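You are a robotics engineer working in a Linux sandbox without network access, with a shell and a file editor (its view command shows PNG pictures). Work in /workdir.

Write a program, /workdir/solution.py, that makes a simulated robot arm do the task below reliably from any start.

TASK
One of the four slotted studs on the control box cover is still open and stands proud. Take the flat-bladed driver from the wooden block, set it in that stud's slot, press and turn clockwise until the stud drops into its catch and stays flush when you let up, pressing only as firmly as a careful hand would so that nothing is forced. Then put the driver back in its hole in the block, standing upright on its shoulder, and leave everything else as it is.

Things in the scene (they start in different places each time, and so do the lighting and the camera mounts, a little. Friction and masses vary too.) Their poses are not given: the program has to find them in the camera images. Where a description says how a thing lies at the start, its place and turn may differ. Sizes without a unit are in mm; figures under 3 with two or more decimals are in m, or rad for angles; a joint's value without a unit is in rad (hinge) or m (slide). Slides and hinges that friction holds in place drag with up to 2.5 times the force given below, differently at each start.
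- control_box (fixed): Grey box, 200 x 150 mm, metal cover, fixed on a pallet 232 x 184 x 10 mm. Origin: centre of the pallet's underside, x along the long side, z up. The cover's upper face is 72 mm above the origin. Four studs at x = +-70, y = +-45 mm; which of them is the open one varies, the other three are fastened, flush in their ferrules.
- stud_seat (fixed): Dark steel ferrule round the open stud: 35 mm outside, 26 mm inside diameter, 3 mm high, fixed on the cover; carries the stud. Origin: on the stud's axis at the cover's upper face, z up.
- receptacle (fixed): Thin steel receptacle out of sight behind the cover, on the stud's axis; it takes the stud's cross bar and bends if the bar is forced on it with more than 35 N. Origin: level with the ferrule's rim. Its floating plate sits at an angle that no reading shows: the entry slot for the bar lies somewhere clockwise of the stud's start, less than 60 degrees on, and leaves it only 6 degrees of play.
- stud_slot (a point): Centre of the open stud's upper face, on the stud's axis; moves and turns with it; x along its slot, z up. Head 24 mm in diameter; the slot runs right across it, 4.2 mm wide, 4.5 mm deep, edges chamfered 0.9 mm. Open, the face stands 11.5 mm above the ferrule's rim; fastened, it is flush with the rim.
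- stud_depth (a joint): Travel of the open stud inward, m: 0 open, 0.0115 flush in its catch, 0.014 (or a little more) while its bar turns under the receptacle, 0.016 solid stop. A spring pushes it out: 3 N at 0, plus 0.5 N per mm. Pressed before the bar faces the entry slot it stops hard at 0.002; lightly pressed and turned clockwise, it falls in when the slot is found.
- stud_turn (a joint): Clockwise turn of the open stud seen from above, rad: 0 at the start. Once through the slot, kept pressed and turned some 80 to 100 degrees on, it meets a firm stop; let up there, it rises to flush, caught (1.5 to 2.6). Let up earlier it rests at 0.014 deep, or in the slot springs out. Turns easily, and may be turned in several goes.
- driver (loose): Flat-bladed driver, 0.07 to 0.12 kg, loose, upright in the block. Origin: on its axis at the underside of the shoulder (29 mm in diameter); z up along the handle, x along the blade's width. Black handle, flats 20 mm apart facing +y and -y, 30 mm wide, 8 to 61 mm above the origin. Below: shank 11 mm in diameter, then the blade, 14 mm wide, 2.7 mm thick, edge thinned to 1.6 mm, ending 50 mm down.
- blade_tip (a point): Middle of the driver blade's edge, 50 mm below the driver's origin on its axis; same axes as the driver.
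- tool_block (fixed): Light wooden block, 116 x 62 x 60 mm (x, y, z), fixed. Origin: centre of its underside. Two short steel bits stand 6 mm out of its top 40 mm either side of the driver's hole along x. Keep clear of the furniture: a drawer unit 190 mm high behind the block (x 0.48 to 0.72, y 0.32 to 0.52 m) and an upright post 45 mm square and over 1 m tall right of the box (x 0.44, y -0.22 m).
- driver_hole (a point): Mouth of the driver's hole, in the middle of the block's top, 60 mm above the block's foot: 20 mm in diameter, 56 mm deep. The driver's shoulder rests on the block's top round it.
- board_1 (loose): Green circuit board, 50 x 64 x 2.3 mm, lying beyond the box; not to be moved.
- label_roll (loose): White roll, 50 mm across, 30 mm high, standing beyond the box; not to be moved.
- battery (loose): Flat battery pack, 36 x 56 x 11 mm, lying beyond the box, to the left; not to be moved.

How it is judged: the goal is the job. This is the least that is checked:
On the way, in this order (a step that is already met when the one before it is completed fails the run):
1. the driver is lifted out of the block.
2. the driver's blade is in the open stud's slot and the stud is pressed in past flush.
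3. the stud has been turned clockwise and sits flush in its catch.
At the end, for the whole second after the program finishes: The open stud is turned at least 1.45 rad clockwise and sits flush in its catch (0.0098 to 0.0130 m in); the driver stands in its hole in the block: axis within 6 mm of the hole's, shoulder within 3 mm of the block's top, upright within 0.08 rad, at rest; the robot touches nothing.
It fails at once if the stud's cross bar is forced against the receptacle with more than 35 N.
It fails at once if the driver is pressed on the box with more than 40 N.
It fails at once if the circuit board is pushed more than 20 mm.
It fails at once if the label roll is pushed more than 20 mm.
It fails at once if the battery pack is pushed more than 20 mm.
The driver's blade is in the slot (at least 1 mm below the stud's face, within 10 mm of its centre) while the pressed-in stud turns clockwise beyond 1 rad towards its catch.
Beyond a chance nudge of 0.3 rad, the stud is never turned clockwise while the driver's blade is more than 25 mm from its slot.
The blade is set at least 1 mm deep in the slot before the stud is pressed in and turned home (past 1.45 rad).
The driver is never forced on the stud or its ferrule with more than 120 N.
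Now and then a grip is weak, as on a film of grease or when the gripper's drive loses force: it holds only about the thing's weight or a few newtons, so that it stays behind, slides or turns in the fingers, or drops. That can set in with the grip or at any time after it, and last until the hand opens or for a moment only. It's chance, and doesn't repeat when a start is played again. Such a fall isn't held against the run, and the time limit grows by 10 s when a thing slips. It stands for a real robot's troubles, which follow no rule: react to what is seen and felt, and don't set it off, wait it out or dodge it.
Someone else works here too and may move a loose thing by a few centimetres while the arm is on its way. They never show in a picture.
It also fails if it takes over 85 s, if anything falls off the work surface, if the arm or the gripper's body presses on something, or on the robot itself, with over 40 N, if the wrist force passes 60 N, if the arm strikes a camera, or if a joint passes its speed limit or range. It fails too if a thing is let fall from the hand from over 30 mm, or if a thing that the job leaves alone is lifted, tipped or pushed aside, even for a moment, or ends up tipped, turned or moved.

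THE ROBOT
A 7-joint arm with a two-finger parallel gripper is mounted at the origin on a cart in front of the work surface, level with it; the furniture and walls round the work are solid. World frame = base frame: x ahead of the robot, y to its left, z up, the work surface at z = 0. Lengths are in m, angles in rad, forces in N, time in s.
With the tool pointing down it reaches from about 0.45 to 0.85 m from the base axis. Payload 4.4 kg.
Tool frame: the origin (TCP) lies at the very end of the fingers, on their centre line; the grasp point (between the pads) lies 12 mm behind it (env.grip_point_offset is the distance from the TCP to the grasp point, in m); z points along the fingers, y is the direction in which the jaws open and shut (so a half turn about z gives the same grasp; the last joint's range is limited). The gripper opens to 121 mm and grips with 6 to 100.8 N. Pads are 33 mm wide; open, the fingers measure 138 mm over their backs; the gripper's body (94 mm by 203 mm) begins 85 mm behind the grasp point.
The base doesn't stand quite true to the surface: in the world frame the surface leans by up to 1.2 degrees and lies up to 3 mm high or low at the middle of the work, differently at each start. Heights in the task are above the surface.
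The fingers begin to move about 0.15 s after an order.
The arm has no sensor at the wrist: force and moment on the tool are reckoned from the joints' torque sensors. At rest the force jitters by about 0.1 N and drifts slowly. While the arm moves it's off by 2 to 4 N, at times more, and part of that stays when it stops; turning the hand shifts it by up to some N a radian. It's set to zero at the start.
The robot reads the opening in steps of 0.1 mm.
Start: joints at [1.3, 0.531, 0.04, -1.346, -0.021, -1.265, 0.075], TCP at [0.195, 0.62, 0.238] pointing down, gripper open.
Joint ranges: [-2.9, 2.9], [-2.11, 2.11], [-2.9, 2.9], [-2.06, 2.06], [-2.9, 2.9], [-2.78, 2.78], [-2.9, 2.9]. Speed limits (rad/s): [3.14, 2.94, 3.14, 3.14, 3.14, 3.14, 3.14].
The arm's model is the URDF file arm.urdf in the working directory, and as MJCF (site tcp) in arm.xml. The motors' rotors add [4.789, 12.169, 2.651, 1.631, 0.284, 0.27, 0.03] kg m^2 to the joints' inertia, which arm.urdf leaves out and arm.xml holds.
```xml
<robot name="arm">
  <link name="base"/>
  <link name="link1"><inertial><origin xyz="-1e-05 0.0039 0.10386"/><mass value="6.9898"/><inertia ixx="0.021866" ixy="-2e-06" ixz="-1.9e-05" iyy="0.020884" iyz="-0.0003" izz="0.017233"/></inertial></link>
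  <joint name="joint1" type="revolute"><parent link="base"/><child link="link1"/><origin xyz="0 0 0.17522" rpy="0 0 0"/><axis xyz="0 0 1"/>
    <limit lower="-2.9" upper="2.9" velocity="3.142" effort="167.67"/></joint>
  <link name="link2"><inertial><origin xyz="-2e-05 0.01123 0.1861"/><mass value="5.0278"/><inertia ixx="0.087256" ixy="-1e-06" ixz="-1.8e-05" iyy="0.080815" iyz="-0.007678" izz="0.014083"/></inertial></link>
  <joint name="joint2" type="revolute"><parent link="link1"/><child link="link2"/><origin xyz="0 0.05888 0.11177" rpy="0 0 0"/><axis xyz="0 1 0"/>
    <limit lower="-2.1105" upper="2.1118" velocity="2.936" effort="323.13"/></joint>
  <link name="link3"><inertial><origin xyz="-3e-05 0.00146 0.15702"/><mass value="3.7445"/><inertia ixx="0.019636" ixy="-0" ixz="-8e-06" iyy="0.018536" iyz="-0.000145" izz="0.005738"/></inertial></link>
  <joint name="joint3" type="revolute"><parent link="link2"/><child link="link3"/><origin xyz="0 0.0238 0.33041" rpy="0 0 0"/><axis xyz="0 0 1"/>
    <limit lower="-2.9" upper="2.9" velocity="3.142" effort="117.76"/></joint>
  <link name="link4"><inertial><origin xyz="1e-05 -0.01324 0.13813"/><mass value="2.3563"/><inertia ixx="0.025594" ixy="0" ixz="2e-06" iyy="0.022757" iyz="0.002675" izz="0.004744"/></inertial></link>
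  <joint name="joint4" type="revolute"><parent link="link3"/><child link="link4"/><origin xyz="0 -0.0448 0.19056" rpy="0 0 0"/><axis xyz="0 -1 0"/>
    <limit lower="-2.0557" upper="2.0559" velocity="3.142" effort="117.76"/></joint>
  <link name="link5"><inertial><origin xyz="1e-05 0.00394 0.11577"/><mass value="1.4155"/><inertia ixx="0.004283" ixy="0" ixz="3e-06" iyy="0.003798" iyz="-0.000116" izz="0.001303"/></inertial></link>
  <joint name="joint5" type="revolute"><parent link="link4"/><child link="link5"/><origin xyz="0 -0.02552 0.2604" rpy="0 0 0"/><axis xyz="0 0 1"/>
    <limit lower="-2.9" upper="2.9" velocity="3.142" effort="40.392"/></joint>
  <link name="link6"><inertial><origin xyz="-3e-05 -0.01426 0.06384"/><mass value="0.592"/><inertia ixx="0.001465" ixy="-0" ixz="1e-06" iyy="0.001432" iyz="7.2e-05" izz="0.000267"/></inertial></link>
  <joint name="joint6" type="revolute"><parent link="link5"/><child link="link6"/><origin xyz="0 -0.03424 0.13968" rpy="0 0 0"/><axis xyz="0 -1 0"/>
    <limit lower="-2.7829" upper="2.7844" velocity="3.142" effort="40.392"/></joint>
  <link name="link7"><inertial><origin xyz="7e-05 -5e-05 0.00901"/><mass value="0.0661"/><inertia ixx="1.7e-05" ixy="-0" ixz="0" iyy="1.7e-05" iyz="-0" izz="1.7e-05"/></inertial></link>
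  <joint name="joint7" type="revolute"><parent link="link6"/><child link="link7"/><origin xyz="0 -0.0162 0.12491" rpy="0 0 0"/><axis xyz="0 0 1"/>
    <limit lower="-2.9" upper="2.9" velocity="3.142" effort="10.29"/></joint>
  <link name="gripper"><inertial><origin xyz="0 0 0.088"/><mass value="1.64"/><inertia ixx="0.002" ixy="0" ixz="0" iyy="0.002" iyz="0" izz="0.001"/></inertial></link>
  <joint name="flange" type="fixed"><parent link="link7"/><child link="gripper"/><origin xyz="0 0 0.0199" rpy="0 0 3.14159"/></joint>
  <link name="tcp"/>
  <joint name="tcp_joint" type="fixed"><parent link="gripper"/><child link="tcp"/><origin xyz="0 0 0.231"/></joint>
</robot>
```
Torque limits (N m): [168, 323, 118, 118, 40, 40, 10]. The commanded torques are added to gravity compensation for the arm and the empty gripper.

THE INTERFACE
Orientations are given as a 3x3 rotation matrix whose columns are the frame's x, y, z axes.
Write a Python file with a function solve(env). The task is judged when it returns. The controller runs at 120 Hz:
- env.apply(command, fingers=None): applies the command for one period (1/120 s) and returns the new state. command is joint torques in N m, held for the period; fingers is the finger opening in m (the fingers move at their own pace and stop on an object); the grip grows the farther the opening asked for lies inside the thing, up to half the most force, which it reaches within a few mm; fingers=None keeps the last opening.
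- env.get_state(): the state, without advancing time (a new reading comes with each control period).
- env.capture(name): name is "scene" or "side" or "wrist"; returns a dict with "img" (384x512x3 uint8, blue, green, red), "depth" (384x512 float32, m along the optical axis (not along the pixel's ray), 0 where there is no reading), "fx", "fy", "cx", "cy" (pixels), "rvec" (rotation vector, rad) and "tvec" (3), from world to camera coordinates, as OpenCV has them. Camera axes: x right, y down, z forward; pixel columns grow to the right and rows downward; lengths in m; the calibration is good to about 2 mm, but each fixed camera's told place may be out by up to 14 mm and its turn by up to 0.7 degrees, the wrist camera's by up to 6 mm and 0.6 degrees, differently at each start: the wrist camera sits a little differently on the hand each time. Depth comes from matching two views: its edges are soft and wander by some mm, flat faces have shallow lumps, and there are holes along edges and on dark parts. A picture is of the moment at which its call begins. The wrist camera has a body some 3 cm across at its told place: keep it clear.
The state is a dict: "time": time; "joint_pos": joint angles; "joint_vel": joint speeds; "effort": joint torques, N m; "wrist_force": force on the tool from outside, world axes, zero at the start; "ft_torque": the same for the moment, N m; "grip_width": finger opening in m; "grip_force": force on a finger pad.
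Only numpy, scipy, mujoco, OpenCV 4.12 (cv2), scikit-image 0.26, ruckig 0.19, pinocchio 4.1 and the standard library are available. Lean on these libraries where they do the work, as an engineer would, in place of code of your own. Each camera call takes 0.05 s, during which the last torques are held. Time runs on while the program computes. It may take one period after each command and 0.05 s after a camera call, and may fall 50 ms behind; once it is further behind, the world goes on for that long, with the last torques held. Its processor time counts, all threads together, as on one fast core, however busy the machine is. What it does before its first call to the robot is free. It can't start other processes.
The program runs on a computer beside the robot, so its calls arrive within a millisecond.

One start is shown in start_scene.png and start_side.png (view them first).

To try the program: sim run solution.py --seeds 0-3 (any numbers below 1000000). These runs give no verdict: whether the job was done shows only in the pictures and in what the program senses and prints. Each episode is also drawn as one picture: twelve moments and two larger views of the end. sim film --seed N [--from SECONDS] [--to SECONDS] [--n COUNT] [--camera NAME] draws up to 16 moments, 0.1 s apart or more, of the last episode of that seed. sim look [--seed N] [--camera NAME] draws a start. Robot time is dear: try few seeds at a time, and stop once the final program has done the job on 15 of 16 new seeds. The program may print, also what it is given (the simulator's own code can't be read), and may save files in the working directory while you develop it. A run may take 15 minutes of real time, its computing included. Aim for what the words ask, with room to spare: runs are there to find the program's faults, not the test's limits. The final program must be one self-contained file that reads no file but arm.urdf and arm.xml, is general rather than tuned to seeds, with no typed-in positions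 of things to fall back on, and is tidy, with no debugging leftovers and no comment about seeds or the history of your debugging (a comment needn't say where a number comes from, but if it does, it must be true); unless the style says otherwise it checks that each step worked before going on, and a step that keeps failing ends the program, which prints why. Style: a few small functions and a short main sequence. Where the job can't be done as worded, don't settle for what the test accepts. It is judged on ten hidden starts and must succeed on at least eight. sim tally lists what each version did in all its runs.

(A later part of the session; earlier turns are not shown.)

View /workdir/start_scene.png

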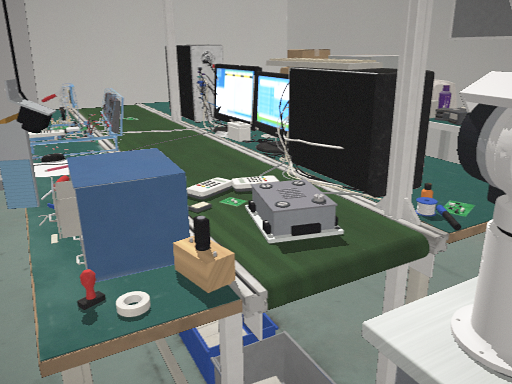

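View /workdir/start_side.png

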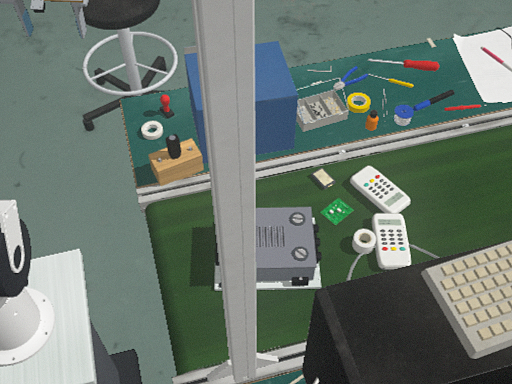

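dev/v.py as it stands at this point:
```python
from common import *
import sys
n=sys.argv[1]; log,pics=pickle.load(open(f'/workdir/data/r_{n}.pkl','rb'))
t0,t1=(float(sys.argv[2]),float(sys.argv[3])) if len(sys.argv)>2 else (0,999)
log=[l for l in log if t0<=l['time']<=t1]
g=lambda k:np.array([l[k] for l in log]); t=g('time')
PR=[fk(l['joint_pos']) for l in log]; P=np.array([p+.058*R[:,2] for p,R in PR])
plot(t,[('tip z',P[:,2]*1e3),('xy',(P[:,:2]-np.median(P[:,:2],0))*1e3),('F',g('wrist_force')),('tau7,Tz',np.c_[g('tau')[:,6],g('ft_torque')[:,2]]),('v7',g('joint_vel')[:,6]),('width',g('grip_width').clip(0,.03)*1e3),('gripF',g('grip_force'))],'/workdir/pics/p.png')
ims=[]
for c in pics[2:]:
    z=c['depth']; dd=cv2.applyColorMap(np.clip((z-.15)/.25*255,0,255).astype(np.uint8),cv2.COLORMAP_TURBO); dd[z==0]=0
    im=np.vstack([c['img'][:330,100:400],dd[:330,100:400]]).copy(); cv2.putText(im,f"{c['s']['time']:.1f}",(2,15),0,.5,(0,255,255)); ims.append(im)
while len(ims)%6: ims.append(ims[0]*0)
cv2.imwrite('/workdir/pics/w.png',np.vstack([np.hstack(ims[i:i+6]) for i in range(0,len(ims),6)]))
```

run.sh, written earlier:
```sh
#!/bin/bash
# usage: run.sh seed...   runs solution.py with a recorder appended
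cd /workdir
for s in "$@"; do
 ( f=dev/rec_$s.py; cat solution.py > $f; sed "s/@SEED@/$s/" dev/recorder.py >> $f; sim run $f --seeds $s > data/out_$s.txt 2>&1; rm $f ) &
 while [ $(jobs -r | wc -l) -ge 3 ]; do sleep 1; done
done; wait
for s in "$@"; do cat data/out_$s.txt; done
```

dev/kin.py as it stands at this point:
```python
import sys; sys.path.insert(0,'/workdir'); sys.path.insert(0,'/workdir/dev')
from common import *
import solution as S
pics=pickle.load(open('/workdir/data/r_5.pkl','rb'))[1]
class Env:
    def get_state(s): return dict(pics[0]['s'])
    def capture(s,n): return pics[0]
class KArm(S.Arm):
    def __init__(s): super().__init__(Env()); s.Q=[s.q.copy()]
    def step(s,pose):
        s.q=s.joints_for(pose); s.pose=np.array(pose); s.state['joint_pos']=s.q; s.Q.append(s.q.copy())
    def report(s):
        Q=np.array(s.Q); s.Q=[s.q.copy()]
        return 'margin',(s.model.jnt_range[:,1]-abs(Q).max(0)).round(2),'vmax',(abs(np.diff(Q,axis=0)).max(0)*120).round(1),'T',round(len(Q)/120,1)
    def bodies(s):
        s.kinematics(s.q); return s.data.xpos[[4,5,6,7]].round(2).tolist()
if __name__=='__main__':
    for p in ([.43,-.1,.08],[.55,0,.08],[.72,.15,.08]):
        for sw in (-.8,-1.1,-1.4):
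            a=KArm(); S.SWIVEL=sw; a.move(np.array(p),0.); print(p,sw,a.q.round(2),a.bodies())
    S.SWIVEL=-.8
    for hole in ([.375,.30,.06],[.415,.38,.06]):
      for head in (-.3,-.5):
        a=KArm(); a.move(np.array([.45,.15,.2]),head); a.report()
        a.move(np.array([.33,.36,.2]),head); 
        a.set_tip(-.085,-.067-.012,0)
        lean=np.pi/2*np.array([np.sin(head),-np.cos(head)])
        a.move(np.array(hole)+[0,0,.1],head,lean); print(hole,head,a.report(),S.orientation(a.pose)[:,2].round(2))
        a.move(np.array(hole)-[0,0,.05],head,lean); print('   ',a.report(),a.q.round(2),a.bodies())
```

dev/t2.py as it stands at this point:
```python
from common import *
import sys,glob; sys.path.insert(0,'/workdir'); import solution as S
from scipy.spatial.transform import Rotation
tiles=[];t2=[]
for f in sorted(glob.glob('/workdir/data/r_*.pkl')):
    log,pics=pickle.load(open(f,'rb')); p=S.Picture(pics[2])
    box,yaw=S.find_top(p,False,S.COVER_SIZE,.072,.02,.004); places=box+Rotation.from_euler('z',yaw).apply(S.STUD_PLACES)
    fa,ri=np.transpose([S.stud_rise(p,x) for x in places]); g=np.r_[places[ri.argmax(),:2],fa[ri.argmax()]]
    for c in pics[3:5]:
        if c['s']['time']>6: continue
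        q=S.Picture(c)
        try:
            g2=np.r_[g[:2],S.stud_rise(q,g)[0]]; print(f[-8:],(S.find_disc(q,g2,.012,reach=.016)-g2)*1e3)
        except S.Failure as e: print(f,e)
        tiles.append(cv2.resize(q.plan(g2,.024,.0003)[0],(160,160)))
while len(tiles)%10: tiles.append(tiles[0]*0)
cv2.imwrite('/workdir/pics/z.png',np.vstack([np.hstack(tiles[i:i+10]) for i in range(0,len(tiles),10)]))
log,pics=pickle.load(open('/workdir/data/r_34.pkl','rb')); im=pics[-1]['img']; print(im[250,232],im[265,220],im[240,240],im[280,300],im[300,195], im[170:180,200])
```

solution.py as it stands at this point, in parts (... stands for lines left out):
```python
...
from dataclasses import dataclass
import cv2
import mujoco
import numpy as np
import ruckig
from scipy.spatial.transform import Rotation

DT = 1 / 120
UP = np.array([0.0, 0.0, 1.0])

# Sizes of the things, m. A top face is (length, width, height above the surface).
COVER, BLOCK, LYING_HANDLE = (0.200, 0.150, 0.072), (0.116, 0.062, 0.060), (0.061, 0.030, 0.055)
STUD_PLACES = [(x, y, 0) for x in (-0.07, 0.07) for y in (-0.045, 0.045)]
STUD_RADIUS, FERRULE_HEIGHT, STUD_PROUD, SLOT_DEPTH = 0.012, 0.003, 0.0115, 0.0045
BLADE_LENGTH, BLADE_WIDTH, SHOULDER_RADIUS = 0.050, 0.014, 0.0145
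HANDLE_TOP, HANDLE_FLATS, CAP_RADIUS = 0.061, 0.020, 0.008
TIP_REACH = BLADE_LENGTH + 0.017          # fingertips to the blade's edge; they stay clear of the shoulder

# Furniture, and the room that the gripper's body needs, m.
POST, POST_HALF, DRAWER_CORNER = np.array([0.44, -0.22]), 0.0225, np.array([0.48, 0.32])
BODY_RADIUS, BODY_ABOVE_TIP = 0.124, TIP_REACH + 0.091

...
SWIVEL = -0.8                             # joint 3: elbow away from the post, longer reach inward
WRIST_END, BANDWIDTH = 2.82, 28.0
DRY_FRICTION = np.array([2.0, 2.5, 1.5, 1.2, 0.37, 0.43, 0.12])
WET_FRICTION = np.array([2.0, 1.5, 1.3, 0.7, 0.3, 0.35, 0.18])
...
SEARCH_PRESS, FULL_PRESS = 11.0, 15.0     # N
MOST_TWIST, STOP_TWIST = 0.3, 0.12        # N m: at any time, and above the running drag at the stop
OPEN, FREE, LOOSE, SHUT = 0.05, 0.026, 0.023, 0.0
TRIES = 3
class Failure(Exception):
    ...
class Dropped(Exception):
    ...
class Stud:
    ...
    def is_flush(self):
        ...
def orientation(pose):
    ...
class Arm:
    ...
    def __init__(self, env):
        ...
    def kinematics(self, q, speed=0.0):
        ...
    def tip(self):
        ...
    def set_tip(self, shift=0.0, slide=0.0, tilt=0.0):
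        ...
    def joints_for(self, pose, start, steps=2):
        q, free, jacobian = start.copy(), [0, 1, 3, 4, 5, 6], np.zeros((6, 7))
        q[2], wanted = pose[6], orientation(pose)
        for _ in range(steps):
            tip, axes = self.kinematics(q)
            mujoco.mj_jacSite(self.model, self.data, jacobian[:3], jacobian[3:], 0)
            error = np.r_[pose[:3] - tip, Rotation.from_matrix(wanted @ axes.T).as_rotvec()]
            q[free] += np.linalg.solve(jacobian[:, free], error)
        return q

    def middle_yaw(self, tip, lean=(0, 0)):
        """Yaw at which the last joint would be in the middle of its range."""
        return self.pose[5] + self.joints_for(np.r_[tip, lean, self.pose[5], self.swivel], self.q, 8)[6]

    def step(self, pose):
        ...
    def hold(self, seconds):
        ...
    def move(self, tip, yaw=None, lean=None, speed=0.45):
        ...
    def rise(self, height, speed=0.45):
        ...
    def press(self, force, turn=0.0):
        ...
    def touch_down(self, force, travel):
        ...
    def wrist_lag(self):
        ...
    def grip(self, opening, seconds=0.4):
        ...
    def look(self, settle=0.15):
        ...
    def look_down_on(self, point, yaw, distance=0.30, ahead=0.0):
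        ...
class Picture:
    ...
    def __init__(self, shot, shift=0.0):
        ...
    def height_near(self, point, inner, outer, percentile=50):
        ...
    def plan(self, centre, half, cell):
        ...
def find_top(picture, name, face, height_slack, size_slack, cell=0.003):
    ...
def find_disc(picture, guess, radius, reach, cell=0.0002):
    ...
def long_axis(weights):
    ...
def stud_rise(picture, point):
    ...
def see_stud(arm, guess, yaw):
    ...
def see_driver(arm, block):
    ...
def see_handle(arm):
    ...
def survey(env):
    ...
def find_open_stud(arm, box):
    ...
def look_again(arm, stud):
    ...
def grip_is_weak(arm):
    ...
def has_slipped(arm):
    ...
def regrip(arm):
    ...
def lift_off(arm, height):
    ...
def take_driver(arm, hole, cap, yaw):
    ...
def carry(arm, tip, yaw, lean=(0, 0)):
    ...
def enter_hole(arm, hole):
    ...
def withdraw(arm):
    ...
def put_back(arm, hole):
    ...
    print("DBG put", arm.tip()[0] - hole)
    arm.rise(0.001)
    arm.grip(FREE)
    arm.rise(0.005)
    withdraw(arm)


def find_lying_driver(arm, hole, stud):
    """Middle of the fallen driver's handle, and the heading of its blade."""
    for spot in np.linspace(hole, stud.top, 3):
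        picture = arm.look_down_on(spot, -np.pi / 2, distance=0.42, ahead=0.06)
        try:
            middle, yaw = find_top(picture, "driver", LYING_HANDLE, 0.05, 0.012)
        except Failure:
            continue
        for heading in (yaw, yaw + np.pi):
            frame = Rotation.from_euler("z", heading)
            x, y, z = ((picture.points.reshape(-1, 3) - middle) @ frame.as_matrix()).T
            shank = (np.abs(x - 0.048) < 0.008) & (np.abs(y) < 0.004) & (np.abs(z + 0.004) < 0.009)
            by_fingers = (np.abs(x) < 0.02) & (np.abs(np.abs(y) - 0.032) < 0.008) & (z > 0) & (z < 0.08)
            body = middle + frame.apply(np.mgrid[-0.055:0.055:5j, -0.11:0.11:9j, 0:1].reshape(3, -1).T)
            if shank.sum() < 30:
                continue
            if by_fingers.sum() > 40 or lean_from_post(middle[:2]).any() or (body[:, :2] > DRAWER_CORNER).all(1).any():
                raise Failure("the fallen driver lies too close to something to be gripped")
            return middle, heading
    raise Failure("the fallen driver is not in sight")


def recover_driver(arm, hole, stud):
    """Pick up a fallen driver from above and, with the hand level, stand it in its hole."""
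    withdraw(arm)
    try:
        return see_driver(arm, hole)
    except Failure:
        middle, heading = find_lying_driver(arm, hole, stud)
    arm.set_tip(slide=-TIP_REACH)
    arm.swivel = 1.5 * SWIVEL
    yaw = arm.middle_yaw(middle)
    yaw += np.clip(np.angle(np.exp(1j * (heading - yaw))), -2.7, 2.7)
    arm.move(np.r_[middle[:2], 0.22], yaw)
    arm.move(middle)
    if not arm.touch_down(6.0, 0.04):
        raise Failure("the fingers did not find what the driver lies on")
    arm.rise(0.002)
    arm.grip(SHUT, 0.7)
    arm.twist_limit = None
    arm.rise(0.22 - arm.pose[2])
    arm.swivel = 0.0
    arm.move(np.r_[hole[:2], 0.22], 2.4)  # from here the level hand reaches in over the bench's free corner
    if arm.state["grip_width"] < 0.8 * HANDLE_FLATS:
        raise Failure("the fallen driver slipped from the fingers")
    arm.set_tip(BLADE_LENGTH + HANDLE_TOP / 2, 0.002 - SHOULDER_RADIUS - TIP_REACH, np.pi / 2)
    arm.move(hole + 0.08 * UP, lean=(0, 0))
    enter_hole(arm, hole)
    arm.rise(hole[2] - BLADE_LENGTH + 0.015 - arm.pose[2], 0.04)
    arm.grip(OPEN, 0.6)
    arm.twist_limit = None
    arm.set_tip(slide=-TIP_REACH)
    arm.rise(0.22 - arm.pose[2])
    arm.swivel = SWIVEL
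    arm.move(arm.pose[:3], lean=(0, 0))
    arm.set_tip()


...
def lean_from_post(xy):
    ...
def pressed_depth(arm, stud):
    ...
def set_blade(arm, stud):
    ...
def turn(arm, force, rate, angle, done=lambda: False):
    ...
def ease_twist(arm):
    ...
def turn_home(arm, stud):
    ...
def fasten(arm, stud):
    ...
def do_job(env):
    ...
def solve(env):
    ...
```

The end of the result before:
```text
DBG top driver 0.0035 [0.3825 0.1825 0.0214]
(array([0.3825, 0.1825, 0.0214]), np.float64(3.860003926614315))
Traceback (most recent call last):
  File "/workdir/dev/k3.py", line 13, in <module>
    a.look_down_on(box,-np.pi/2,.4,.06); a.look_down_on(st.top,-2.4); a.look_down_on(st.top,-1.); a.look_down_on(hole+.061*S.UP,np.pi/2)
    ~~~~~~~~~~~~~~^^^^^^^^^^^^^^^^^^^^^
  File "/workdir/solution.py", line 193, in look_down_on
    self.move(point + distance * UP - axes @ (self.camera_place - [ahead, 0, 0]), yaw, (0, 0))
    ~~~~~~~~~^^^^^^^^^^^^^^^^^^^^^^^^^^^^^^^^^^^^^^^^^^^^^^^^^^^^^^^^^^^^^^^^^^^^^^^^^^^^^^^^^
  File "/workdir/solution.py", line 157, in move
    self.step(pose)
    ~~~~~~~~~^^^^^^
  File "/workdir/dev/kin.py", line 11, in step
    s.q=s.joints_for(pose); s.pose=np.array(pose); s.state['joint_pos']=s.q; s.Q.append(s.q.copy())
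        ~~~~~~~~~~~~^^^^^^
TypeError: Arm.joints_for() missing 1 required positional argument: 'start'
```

```bash
cd /workdir; sed -i 's/s.joints_for(pose);/s.joints_for(pose,s.q);/' dev/kin.py; python3 dev/k3.py | grep -v DBG
```

```text
short 0.72 -0.125 -0.7 -0.009715049216485047
short 0.72 -0.125 -0.7 -0.009715049216484507
short 0.72 0.17 -0.3 0.010313939625284886
short 0.72 0.17 -0.3 0.010313939625284953
[1.59 0.82 1.5  0.07 1.65 1.13 0.08] [1.3 1.  0.8 1.3 0.9 0.9 2.6]
0.4 0 0 0.29 0.02 2.6 14.6 | 
FAIL 0.4 0 0 [0.42  0.385 0.06 ] [ 0.4281  0.4093  0.2684  0.      0.     -1.5708 -0.8   ]
0.4 0 1.5 0.29 0.02 2.1 15.6 | 
FAIL 0.4 0 1.5 [0.42  0.385 0.06 ] [ 0.4281  0.4093  0.2684  0.      0.     -1.5708 -0.8   ]
0.4 0 3 0.29 0.02 1.4 16.9 | 
FAIL 0.4 0 3 [0.42  0.385 0.06 ] [ 0.4281  0.4093  0.2684  0.      0.     -1.5708 -0.8   ]
0.4 0 -1.5 0.29 0.02 1.7 15.4 | 
FAIL 0.4 0 -1.5 [0.42  0.385 0.06 ] [ 0.4281  0.4093  0.2684  0.      0.     -1.5708 -0.8   ]
0.4 0.18 0 0.29 0.02 2.2 14.6 | 0.4 0.18 0 0.385 0.14 2.2 14.6 | 0.4 0.18 1.5 0.29 0.02 1.9 15.6 | 0.4 0.18 1.5 0.385 0.14 1.9 15.6 | 
FAIL 0.4 0.18 3 [0.365 0.29  0.06 ] [ 0.3731  0.3143  0.2684  0.      0.     -1.5708 -0.8   ]

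FAIL 0.4 0.18 3 [0.42  0.385 0.06 ] [ 0.4281  0.4093  0.2684  0.      0.     -1.5708 -0.8   ]
0.4 0.18 -1.5 0.29 0.02 1.4 15.1 | 0.4 0.18 -1.5 0.385 0.14 1.4 15.2 | 0.5 0 0 0.29 0.02 2.5 14.6 | 0.5 0 0 0.385 0.3 2.7 14.6 | 0.5 0 1.5 0.29 0.02 2.1 15.6 | 0.5 0 1.5 0.385 0.3 2.1 15.6 | 0.5 0 3 0.29 0.02 1.4 16.9 | 0.5 0 3 0.385 0.2 1.4 16.9 | 0.5 0 -1.5 0.29 0.02 1.8 15.4 | 0.5 0 -1.5 0.385 0.3 1.4 15.6 | 0.5 0.18 0 0.29 0.02 2.2 14.6 | 0.5 0.18 0 0.385 0.32 2.2 14.6 | 0.5 0.18 1.5 0.29 0.02 1.9 15.6 | 0.5 0.18 1.5 0.385 0.32 1.9 15.6 | 
FAIL 0.5 0.18 3 [0.365 0.29  0.06 ] [ 0.3731  0.3143  0.2684  0.      0.     -1.5708 -0.8   ]

FAIL 0.5 0.18 3 [0.42  0.385 0.06 ] [ 0.4281  0.4093  0.2684  0.      0.     -1.5708 -0.8   ]
0.5 0.18 -1.5 0.29 0.02 1.6 15.1 | 0.5 0.18 -1.5 0.385 0.32 1.5 15.2 | 0.68 0 0 0.29 0.02 2.7 14.6 | 0.68 0 0 0.385 0.32 2.6 14.6 | 0.68 0 1.5 0.29 0.02 2.1 15.6 | 0.68 0 1.5 0.385 0.32 2.0 15.6 | 0.68 0 3 0.29 0.02 1.4 16.9 | 0.68 0 3 0.385 0.11 1.4 16.9 | 0.68 0 -1.5 0.29 0.02 1.8 15.4 | 0.68 0 -1.5 0.385 0.32 1.4 15.6 | 0.68 0.18 0 0.29 0.02 2.4 14.6 | 0.68 0.18 0 0.385 0.32 2.3 14.6 | 0.68 0.18 1.5 0.29 0.02 2.0 15.6 | 0.68 0.18 1.5 0.385 0.32 1.9 15.6 | 0.68 0.18 3 0.29 0.02 1.4 16.6 | 0.68 0.18 3 0.385 0.05 1.4 16.6 | 0.68 0.18 -1.5 0.29 0.02 1.4 15.4 | 0.68 0.18 -1.5 0.385 0.32 1.5 15.3 |
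```

```bash
cd /workdir; python3 - <<'E'
s=open('dev/main.py').read()
def rep(a,b):
    global s
    assert s.count(a)==1,(a,s.count(a)); s=s.replace(a,b)
rep("q[free] += np.linalg.solve(jacobian[:, free], error)","q[free] += np.clip(np.linalg.solve(jacobian[:, free], error), -0.3, 0.3)")
rep("self.q, 8)[6]","self.q, 12)[6]")
rep("0.22], 2.4)","0.22], 2.3)")
open('dev/main.py','w').write(s)
E
cp dev/main.py solution.py; python3 dev/k3.py | grep -v DBG | tr '|' '\n' | awk '/FAIL|short|^\[/{print;next} NF==7{if($5<m||m=="")m=$5; if($6>v)v=$6} END{print m,v}'
cat > dev/inj_drop.py <<'E'


_solve0 = solve
def solve(env):
    class Inj:
        t0 = None; done = False
        def __getattr__(s, k): return getattr(env, k)
        def apply(s, t, f=None):
            st = env.get_state()
            if s.t0 is None and st["grip_force"] > 30: s.t0 = st["time"]
            if s.t0 and s.t0 + 2.0 < st["time"] < s.t0 + 2.5: f = 0.024
            return env.apply(t, f)
    _solve0(Inj())
E
cat > dev/inj_lean.py <<'E'


_lean0 = lean_from_post
lean_from_post = lambda xy: np.array([-0.24, 0.05])
E
INJ=drop dev/run.sh 34 | grep -v "1 run\|printed"; INJ=lean dev/run.sh 33 | grep -v "1 run\|printed"
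```

```text
short 0.72 -0.125 -0.7 -0.009715049216485047
short 0.72 -0.125 -0.7 -0.009715049216484507
short 0.72 0.17 -0.3 0.010313939625284886
short 0.72 0.17 -0.3 0.010313939625284953
[1.59 0.82 1.5  0.07 1.65 1.13 0.08] [1.3 1.  0.8 1.3 0.9 0.9 2.6]
FAIL 0.4 0.18 3 [0.365 0.29  0.06 ] [ 0.3731  0.3143  0.2684  0.      0.     -1.5708 -0.8   ]
FAIL 0.4 0.18 3 [0.42  0.385 0.06 ] [ 0.4281  0.4093  0.2684  0.      0.     -1.5708 -0.8   ]
FAIL 0.5 0.18 3 [0.365 0.29  0.06 ] [ 0.3731  0.3143  0.2684  0.      0.     -1.5708 -0.8   ]
FAIL 0.5 0.18 3 [0.42  0.385 0.06 ] [ 0.4281  0.4093  0.2684  0.      0.     -1.5708 -0.8   ]
0.05 2.7
seed 34: ran (22.09 s, 0.13 s of it while the program computed)
  peaks (forces smoothed over 0.04 s; joint_speed as a share of its limit): {'wrist_N': 3.02, 'joint_speed': 0.73}
    DBG top box 0.0198 [0.6254 0.0649 0.0723]
    DBG top block 0.0175 [0.4043 0.3722 0.0627]
    DBG top box 0.0106 [0.6111 0.0685 0.0705]
    DBG stud [0.5562 0.1259 0.0853] -0.623 0.0
    DBG stud [0.5522 0.1265 0.0853] -0.633 -0.0
    DBG calib [-0.0002 -0.0002  0.0114 -0.0002] [0.5539 0.1238] [0.0031 0.0001 0.    ]
    DBG top block 0.0041 [0.3917 0.3695 0.0604]
    DBG hole [0.3917 0.3695 0.0604] [0.0004 0.     0.0622] -0.118
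    DBG seated [ 0.0145 -0.1121  0.015 ] 0.019817
    DBG held 12.3 [ 0.0001 -0.      0.007 ] 50 0.0198 
    the driver is not in the hand
    DBG top block 0.004 [0.3923 0.3697 0.0606]
    DBG top driver 0.0072 [0.4363 0.2992 0.0229]
    stopped: the fallen driver lies too close to something to be gripped
seed 34 drawn, picture: /workdir/pics/film_34_34.png
seed 33: ran (38.48 s, 0.16 s of it while the program computed)
  peaks (forces smoothed over 0.04 s; joint_speed as a share of its limit): {'wrist_N': 16.61, 'joint_speed': 0.61}
    DBG top box 0.0352 [0.6389 0.0338 0.0691]
    DBG top block 0.037 [0.405  0.2915 0.0591]
    DBG top box 0.0094 [0.6411 0.0587 0.0717]
    DBG stud [0.5748 0.1174 0.0866] -0.299 1e-04
    DBG stud [0.5824 0.1142 0.0866] -0.336 0.0002
    DBG calib [-0.0001 -0.0002  0.0113 -0.0003] [0.5805 0.1203] [-0.0062 -0.0017  0.    ]
    DBG top block 0.004 [0.3985 0.3139 0.0622]
    DBG hole [0.3985 0.3139 0.0622] [ 0.0012 -0.001   0.0617] -0.168
    DBG seated [ 0.0144 -0.1112 -0.0109] 0.019817
    DBG held 12.4 [-0.     -0.0001  0.0005] 50 0.0198 
    DBG held 15.4 [ 0.0001 -0.0002  0.0006] 50 0.0198 
    DBG held 17.5 [ 0.0001 -0.0003 -0.0054] 50 0.0198 
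    DBG contact [17.4833  0.0021 -0.24    0.05   -2.7815 -0.886 ]
    DBG turned 18.7 [0.304  0.076  0.0034]
    DBG in 20.3833 0.016718379133329197
    DBG held 20.5 [ 0.0001 -0.0002 -0.003 ] 50 0.0198 
    DBG turned 22.7 [1.0013 0.1072 0.0042]
    DBG turned 24.8 [0.9187 0.1019 0.041 ]
    DBG let up 25.65 0.017207142690843325 0.012193740755210295
    DBG held 26.1 [-0.0001 -0.0002  0.0043] 50 0.0198 
    DBG held 27.6 [ 0.0001 -0.0003 -0.0101] 50 0.0198 
    DBG put [-0.0001  0.0002 -0.0499]
    DBG top block 0.0038 [0.3982 0.314  0.0622]
    DBG hole [0.3982 0.314  0.0622] [0.0004 0.0002 0.0618] 0.006
    DBG stud [0.5805 0.1201 0.0752] 0.964 0.0114
    done: the stud is flush and the driver stands in the block
seed 33 drawn, picture: /workdir/pics/film_35_33.png
```

```bash
cd /workdir/dev; python3 v.py 33 15 27; cd ..; sim film --seed 34 --from 12.5 --to 16 --camera scene --n 8
```

View /workdir/pics/film_34_34.png

View /workdir/pics/p.png

```text
picture: /workdir/pics/part_0_34.png
```

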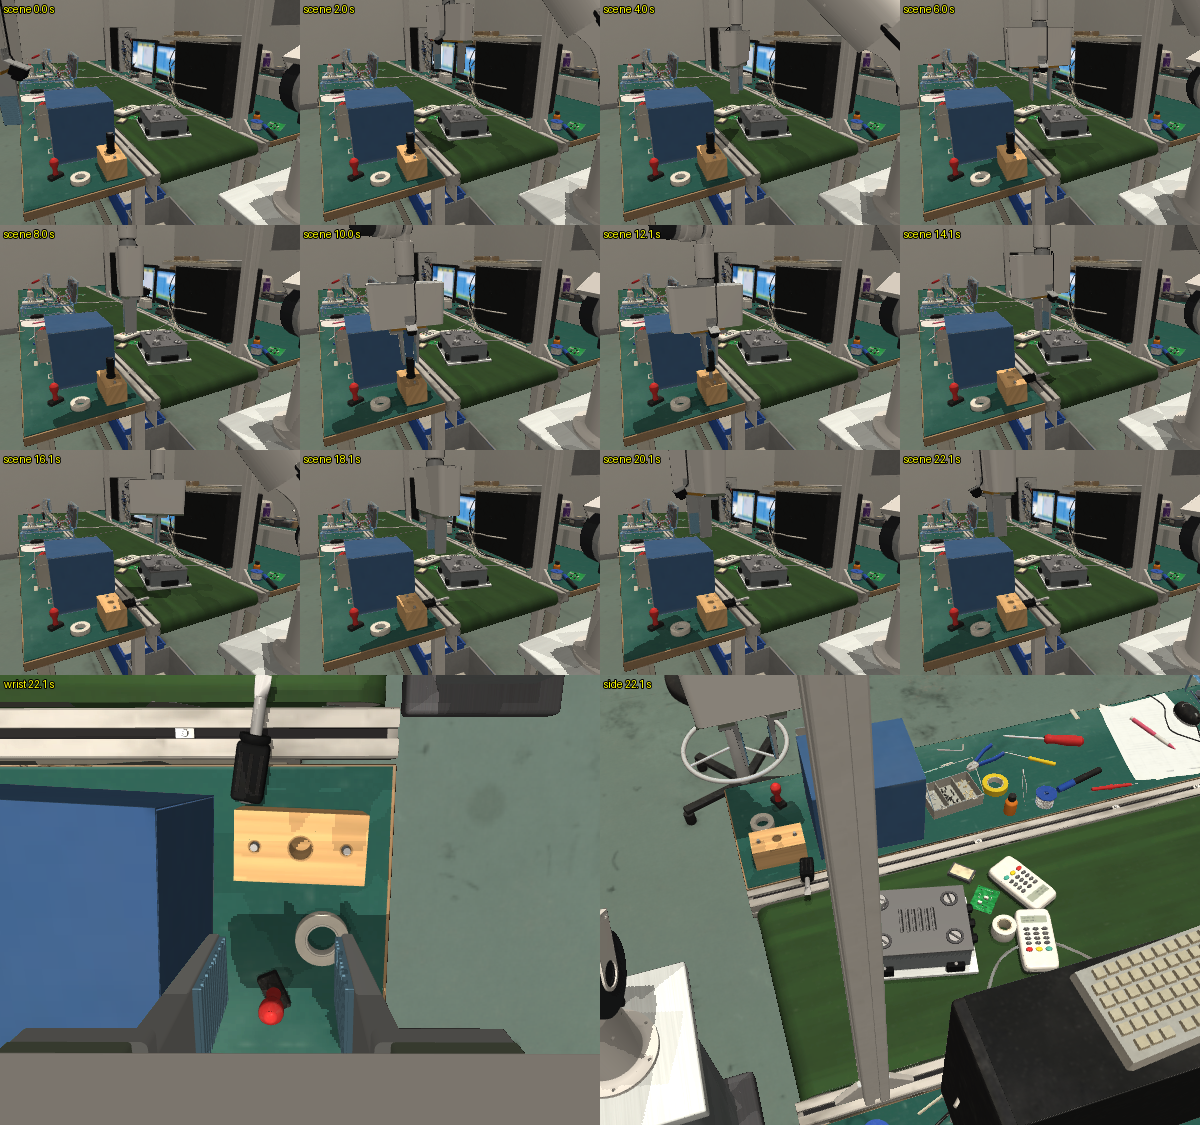

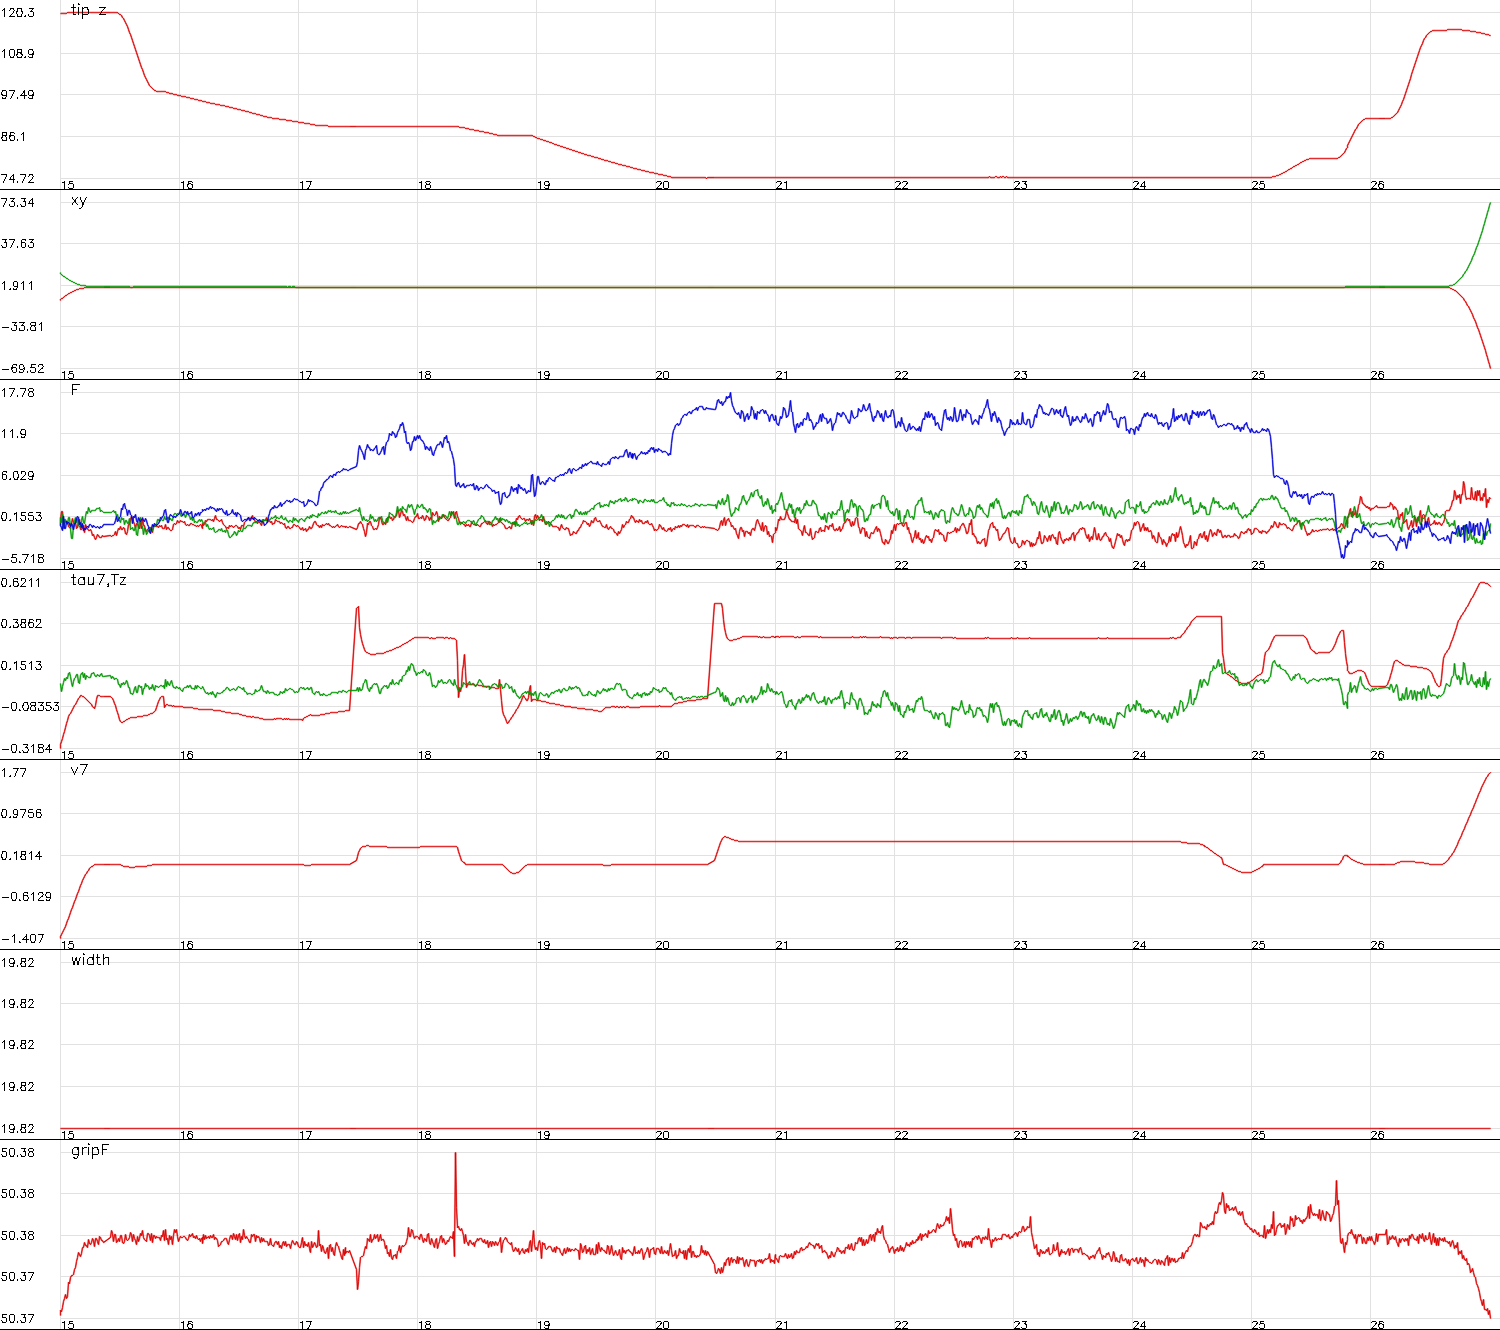

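```bash
cd /workdir; sed -i 's/yaw = arm.middle_yaw(middle)/yaw = arm.middle_yaw(middle + 0.1 * UP)/' dev/main.py; sed -i 's/+ 2.0 </+ 2.2 </; s/+ 2.5:/+ 2.7:/' dev/inj_drop.py
cat > dev/inj_weak.py <<'E'


_solve0 = solve
def solve(env):
    class Inj:
        t0 = None; over = False
        def __getattr__(s, k): return getattr(env, k)
        def apply(s, t, f=None):
            st = env.get_state()
            if s.t0 is None and st["grip_force"] > 30: s.t0 = st["time"]
            if s.t0 and st["time"] > s.t0 + 10.5 and not s.over:
                if f > 0.021: s.over = True
                else: f = 0.0203
            return env.apply(t, f)
    _solve0(Inj())
E
(INJ=drop dev/run.sh 22 >data/a.txt &  INJ=weak dev/run.sh 30 > data/b.txt; wait); cat data/a.txt data/b.txt | grep -v "1 run\|printed"
```

```text
seed 22: ran (23.09 s, 0.09 s of it while the program computed)
  peaks (forces smoothed over 0.04 s; joint_speed as a share of its limit): {'wrist_N': 2.94, 'joint_speed': 0.51}
    DBG top box 0.0414 [ 0.5552 -0.0241  0.0584]
    DBG top block 0.0217 [0.3883 0.3404 0.0468]
    DBG top box 0.0115 [ 0.5504 -0.0165  0.0706]
    DBG stud [ 0.4832 -0.0629  0.0859] 0.498 0.0
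    DBG stud [ 0.4818 -0.0655  0.086 ] 0.459 0.0
    DBG calib [ 0.0114  0.0001 -0.0001 -0.0002] [ 0.484 -0.065] [ 0.0008 -0.0021  0.    ]
    DBG top block 0.0042 [0.392  0.3455 0.0579]
    DBG hole [0.392  0.3455 0.0579] [0.0004 0.     0.0622] 0.301
    DBG seated [ 0.0144 -0.1115 -0.0083] 0.019817
    DBG held 12.2 [ 0.0002 -0.     -0.0055] 50 0.0198 
    the driver is not in the hand
    DBG top block 0.0039 [0.3919 0.3452 0.0578]
    DBG top driver 0.0207 [0.4204 0.5294 0.0069]
    DBG top driver 0.0189 [0.6226 0.0664 0.0282]
    DBG top driver 0.022 [ 0.6249 -0.0997  0.0295]
    stopped: the fallen driver is not in sight
seed 22 drawn, picture: /workdir/pics/film_36_22.png
seed 30: ran (52.69 s, 0.17 s of it while the program computed)
  peaks (forces smoothed over 0.04 s; joint_speed as a share of its limit): {'wrist_N': 15.45, 'joint_speed': 0.52}
    DBG top box 0.0243 [0.6459 0.0023 0.0728]
    DBG top block 0.0371 [0.4281 0.3138 0.0534]
    DBG top box 0.0123 [0.6398 0.0114 0.071 ]
    DBG stud [0.5726 0.0609 0.0845] -0.558 -1e-04
    DBG stud [0.5706 0.0605 0.0845] -0.581 -1e-04
    DBG calib [-0.0002  0.0001  0.0113 -0.0001] [0.5718 0.0595] [ 0.0015 -0.0005  0.    ]
    DBG top block 0.0036 [0.4096 0.3179 0.0532]
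    DBG hole [0.4096 0.3179 0.0532] [0.     0.     0.0622] -0.307
    DBG seated [ 0.0143 -0.1116  0.0144] 0.019950000000000002
    DBG held 12.6 [-0.0001  0.0248  0.0101] 3 0.02 SLIP
    the driver slipped; gripping it again at 12.6 s
    DBG held 18.6 [-0.0001 -0.007  -0.0065] 3 0.02 SLIP
    DBG held 19.9 [-0.0001 -0.0008  0.0058] 50 0.0198 
    DBG held 20.5 [-0.0004 -0.0009  0.026 ] 50 0.0198 
    DBG held 22.4 [-0.0002 -0.001   0.0084] 50 0.0198 SLIP
    DBG held 25.8 [-0.0003 -0.0085  0.015 ] 2 0.0203 SLIP
    DBG contact [25.75    0.002  -0.      0.     -0.1128 -0.9261]
    the driver slipped; gripping it again at 25.8 s
    DBG held 26.2 [ 0.0001 -0.0083  0.0141] 1 0.0203 
    DBG held 27.5 [-0.0004 -0.0014  0.0052] 50 0.0198 SLIP
    DBG held 28.2 [-0.0004 -0.0014 -0.0019] 50 0.0198 
    DBG contact [28.175   0.0022 -0.      0.     -0.1046 -0.9261]
    DBG turned 31.4 [ 0.9895  0.0895 -0.0004]
    DBG in 32.9583 0.016359883993723942
    DBG held 33.1 [-0.0003 -0.0015 -0.0128] 50 0.0198 
    DBG turned 35.3 [1.0013 0.0803 0.0031]
    DBG turned 37.2 [0.87   0.0814 0.0418]
    DBG let up 38.1167 0.01636725254764273 0.011062256721925356
    DBG held 38.6 [-0.0003 -0.0014  0.0118] 50 0.0198 
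    DBG held 41.8 [-0.0003 -0.0014 -0.0069] 50 0.0198 
    DBG put [-0.0001  0.0001 -0.0499]
    DBG top block 0.0034 [0.4098 0.3179 0.0532]
    DBG hole [0.4098 0.3179 0.0532] [-0.0006  0.0004  0.0621] 0.058
    DBG stud [0.572  0.0591 0.073 ] 0.138 0.0114
    done: the stud is flush and the driver stands in the block
seed 30 drawn, picture: /workdir/pics/film_37_30.png
```

```bash
cd /workdir; python3 - <<'E'
import pickle,cv2,numpy as np
log,P=pickle.load(open('data/r_22.pkl','rb'))
cv2.imwrite('pics/z.png',np.hstack([c['img'] for c in P[-3:]]))
E
```

View /workdir/pics/z.png

View /workdir/pics/film_36_22.png

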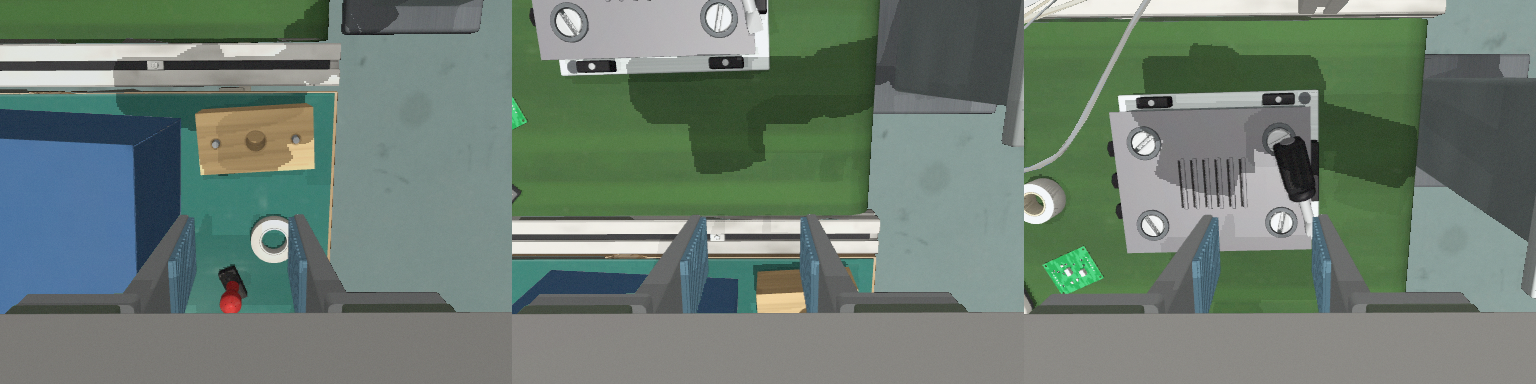

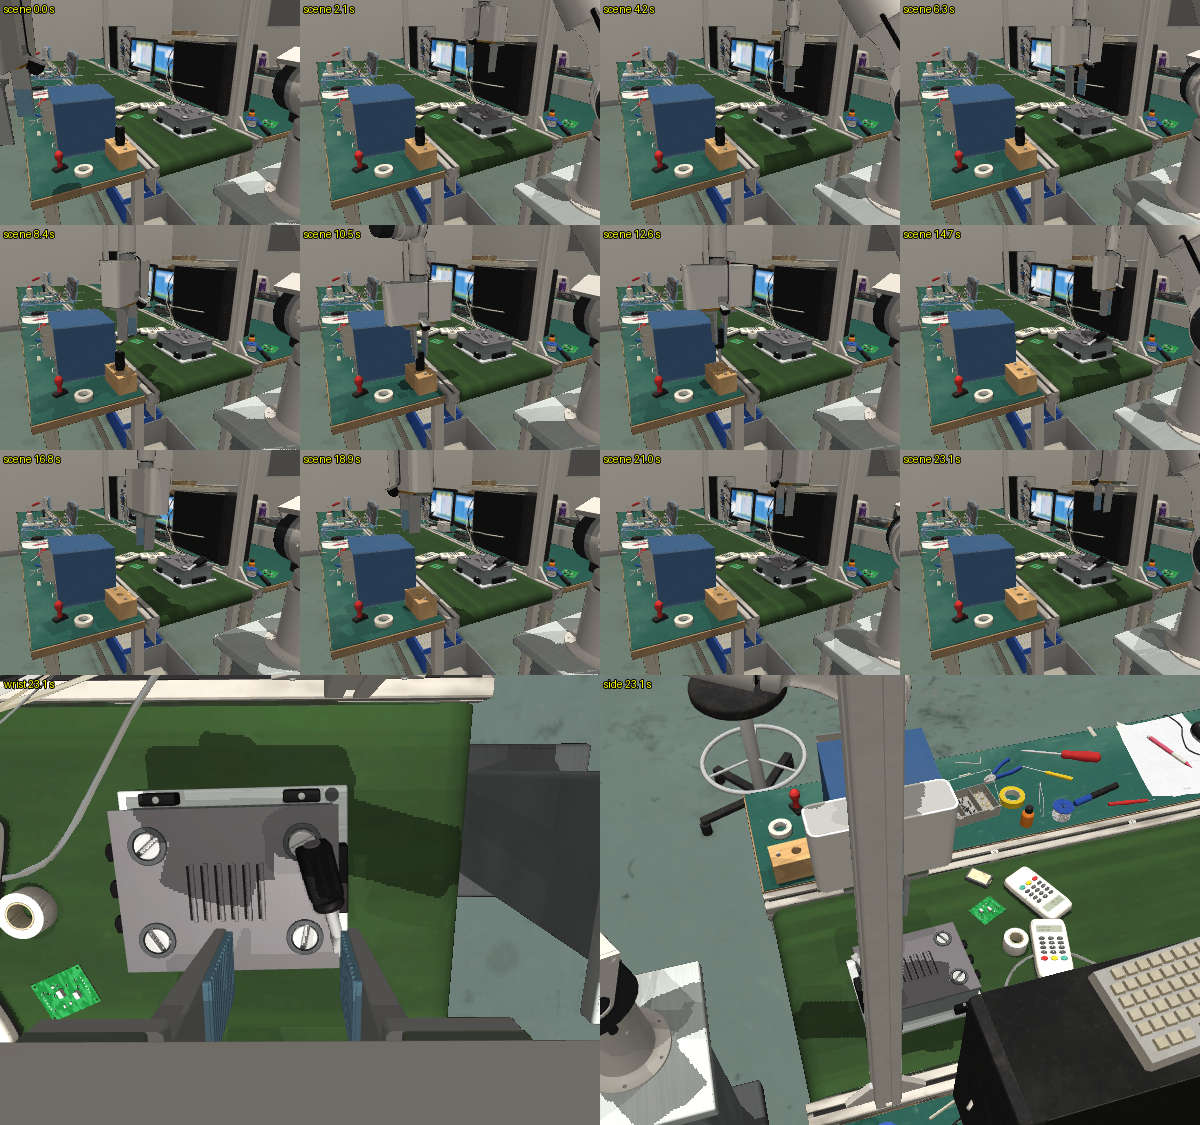

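```bash
cd /workdir; python3 - <<'E'
s=open('dev/main.py').read()
def rep(a,b):
    global s
    assert s.count(a)==1,(a,s.count(a)); s=s.replace(a,b)
a=s.index("def find_lying_driver"); b=s.index("def recover_driver")
s=s[:a]+'''def see_lying_driver(picture, support):
    """Middle of the handle of a driver lying on something this high, and the heading of its blade."""
    middle, yaw = find_top(picture, "driver", (HANDLE_TOP, HANDLE_WIDTH, support + 0.028), 0.017, 0.012)
    for heading in (yaw, yaw + np.pi):
        shank = picture.height_near(middle + 0.046 * orientation([0, 0, 0, 0, 0, heading])[:, 0], 0, 0.004)
        if abs(shank - middle[2] + 0.004) < 0.009:
            return middle, heading
    raise Failure("cannot see the driver's shank")


def find_fallen_driver(arm, hole, stud):
    """Search the way between block and stud, and check that the hand has room where the driver lies."""
    for spot in np.linspace(hole, stud.top, 3):
        picture = arm.look_down_on(spot, -np.pi / 2, distance=0.42, ahead=0.06)
        for support in (0.0, COVER[2]):
            try:
                middle, heading = see_lying_driver(picture, support)
            except Failure:
                continue
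            axes = orientation([0, 0, 0, 0, 0, heading])
            x, y, below = ((picture.points.reshape(-1, 3) - middle) @ axes).T
            by_fingers = (np.abs(x) < 0.02) & (np.abs(np.abs(y) - 0.032) < 0.008) & (np.abs(below + 0.04) < 0.04)
            body = middle + np.mgrid[-0.055:0.055:5j, -0.11:0.11:9j, 0:1].reshape(3, -1).T @ axes.T
            by_furniture = (body[:, :2] > DRAWER_CORNER).all(axis=1).any() or lean_from_post(middle[:2]).any()
            if by_furniture or by_fingers.sum() > 40:
                raise Failure("the fallen driver lies too close to something to be gripped")
            return middle, heading
    raise Failure("the fallen driver is not in sight")


'''+s[b:]
rep("middle, heading = find_lying_driver(","middle, heading = find_fallen_driver(")
rep("COVER, BLOCK, LYING_HANDLE = (0.200, 0.150, 0.072), (0.116, 0.062, 0.060), (0.061, 0.030, 0.055)","COVER, BLOCK = (0.200, 0.150, 0.072), (0.116, 0.062, 0.060)")
rep("HANDLE_TOP, HANDLE_FLATS, CAP_RADIUS = 0.061, 0.020, 0.008","HANDLE_TOP, HANDLE_WIDTH, HANDLE_FLATS, CAP_RADIUS = 0.061, 0.030, 0.020, 0.008")
open('dev/main.py','w').write(s)
E
cp dev/main.py solution.py; python3 - <<'E'
import sys; sys.path.insert(0,'dev')
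from kin import *
P=pickle.load(open('data/r_22.pkl','rb'))[1]; print(S.see_lying_driver(S.Picture(P[-1]),.072))
P=pickle.load(open('data/r_34.pkl','rb'))[1]; print(S.see_lying_driver(S.Picture(P[-1]),.0))
E
sed -i 's/+ 2.2 </+ 1.75 </; s/+ 2.7:/+ 2.25:/' dev/inj_drop.py; INJ=drop dev/run.sh 4 | grep -v "1 run\|printed"
```

```text
DBG top driver 0.0057 [ 0.4642 -0.037   0.1003]
seed 4: ran (78.42 s, 0.21 s of it while the program computed)
  peaks (forces smoothed over 0.04 s; joint_speed as a share of its limit): {'wrist_N': 14.6, 'joint_speed': 0.55}
    DBG top box 0.025 [ 0.5696 -0.057   0.0767]
    DBG top block 0.0358 [0.391  0.3262 0.066 ]
    DBG top box 0.0117 [ 0.5636 -0.0541  0.071 ]
    DBG stud [ 0.6348 -0.0127  0.0843] -0.399 0.0
    DBG stud [ 0.6362 -0.0141  0.0843] -0.342 0.0
    DBG calib [ 0.0116  0.     -0.0001 -0.0004] [ 0.6364 -0.0126] [-0.0012 -0.0009  0.    ]
    DBG top block 0.0043 [0.377  0.3304 0.0595]
    DBG hole [0.377  0.3304 0.0595] [0.0014 0.0004 0.0622] 0.206
    DBG seated [ 0.0151 -0.1128 -0.0212] 0.019817
    DBG held 12.2 [ 0.0002 -0.     -0.0077] 50 0.0198 
    the driver is not in the hand
    DBG top block 0.0042 [0.3775 0.3297 0.0595]
    DBG top driver inf None
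    DBG top driver inf None
    DBG top driver 0.0009 [0.5103 0.0755 0.0204]
    DBG top block 0.0045 [0.3769 0.3304 0.0595]
    DBG hole [0.3769 0.3304 0.0595] [0.0006 0.0004 0.0624] 0.69
    DBG stud [ 0.6364 -0.0126  0.0844] -0.332 -1e-04
    DBG top block 0.0045 [0.3768 0.3305 0.0595]
    DBG hole [0.3768 0.3305 0.0595] [0.0008 0.0002 0.0621] 0.681
    DBG seated [ 0.0156 -0.1128 -0.0381] 0.019817
    DBG held 50.5 [-0.0002 -0.0001  0.0218] 50 0.0198 
    DBG held 52.5 [-0.     -0.0003  0.0181] 50 0.0198 
    DBG held 54.6 [-0.0001 -0.0003  0.0161] 50 0.0198 
    DBG contact [54.65    0.0022 -0.      0.     -0.1526 -0.3771]
    DBG turned 57.2 [0.7807 0.1102 0.0041]
    DBG in 58.9167 0.016403861715374682
    DBG held 59.0 [-0.0002 -0.0003  0.0216] 50 0.0198 
    DBG turned 61.2 [1.0012 0.1003 0.0042]
    DBG turned 63.1 [0.8588 0.1009 0.0403]
    DBG let up 64.05 0.016400003797624504 0.011188236537711525
    DBG held 64.5 [ 0.     -0.0002  0.0052] 50 0.0198 
    DBG held 67.4 [-0.     -0.0002  0.0073] 50 0.0198 
    DBG put [-0.0001  0.0002 -0.05  ]
    DBG top block 0.0044 [0.3769 0.3304 0.0595]
    DBG hole [0.3769 0.3304 0.0595] [0.0006 0.0004 0.0623] 0.036
    DBG stud [ 0.6362 -0.0126  0.0727] 0.542 0.0116
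    done: the stud is flush and the driver stands in the block
seed 4 drawn, picture: /workdir/pics/film_38_4.png
Traceback (most recent call last):
  File "<stdin>", line 3, in <module>
  File "/workdir/solution.py", line 466, in see_lying_driver
    raise Failure("cannot see the driver's shank")
solution.Failure: cannot see the driver's shank
```

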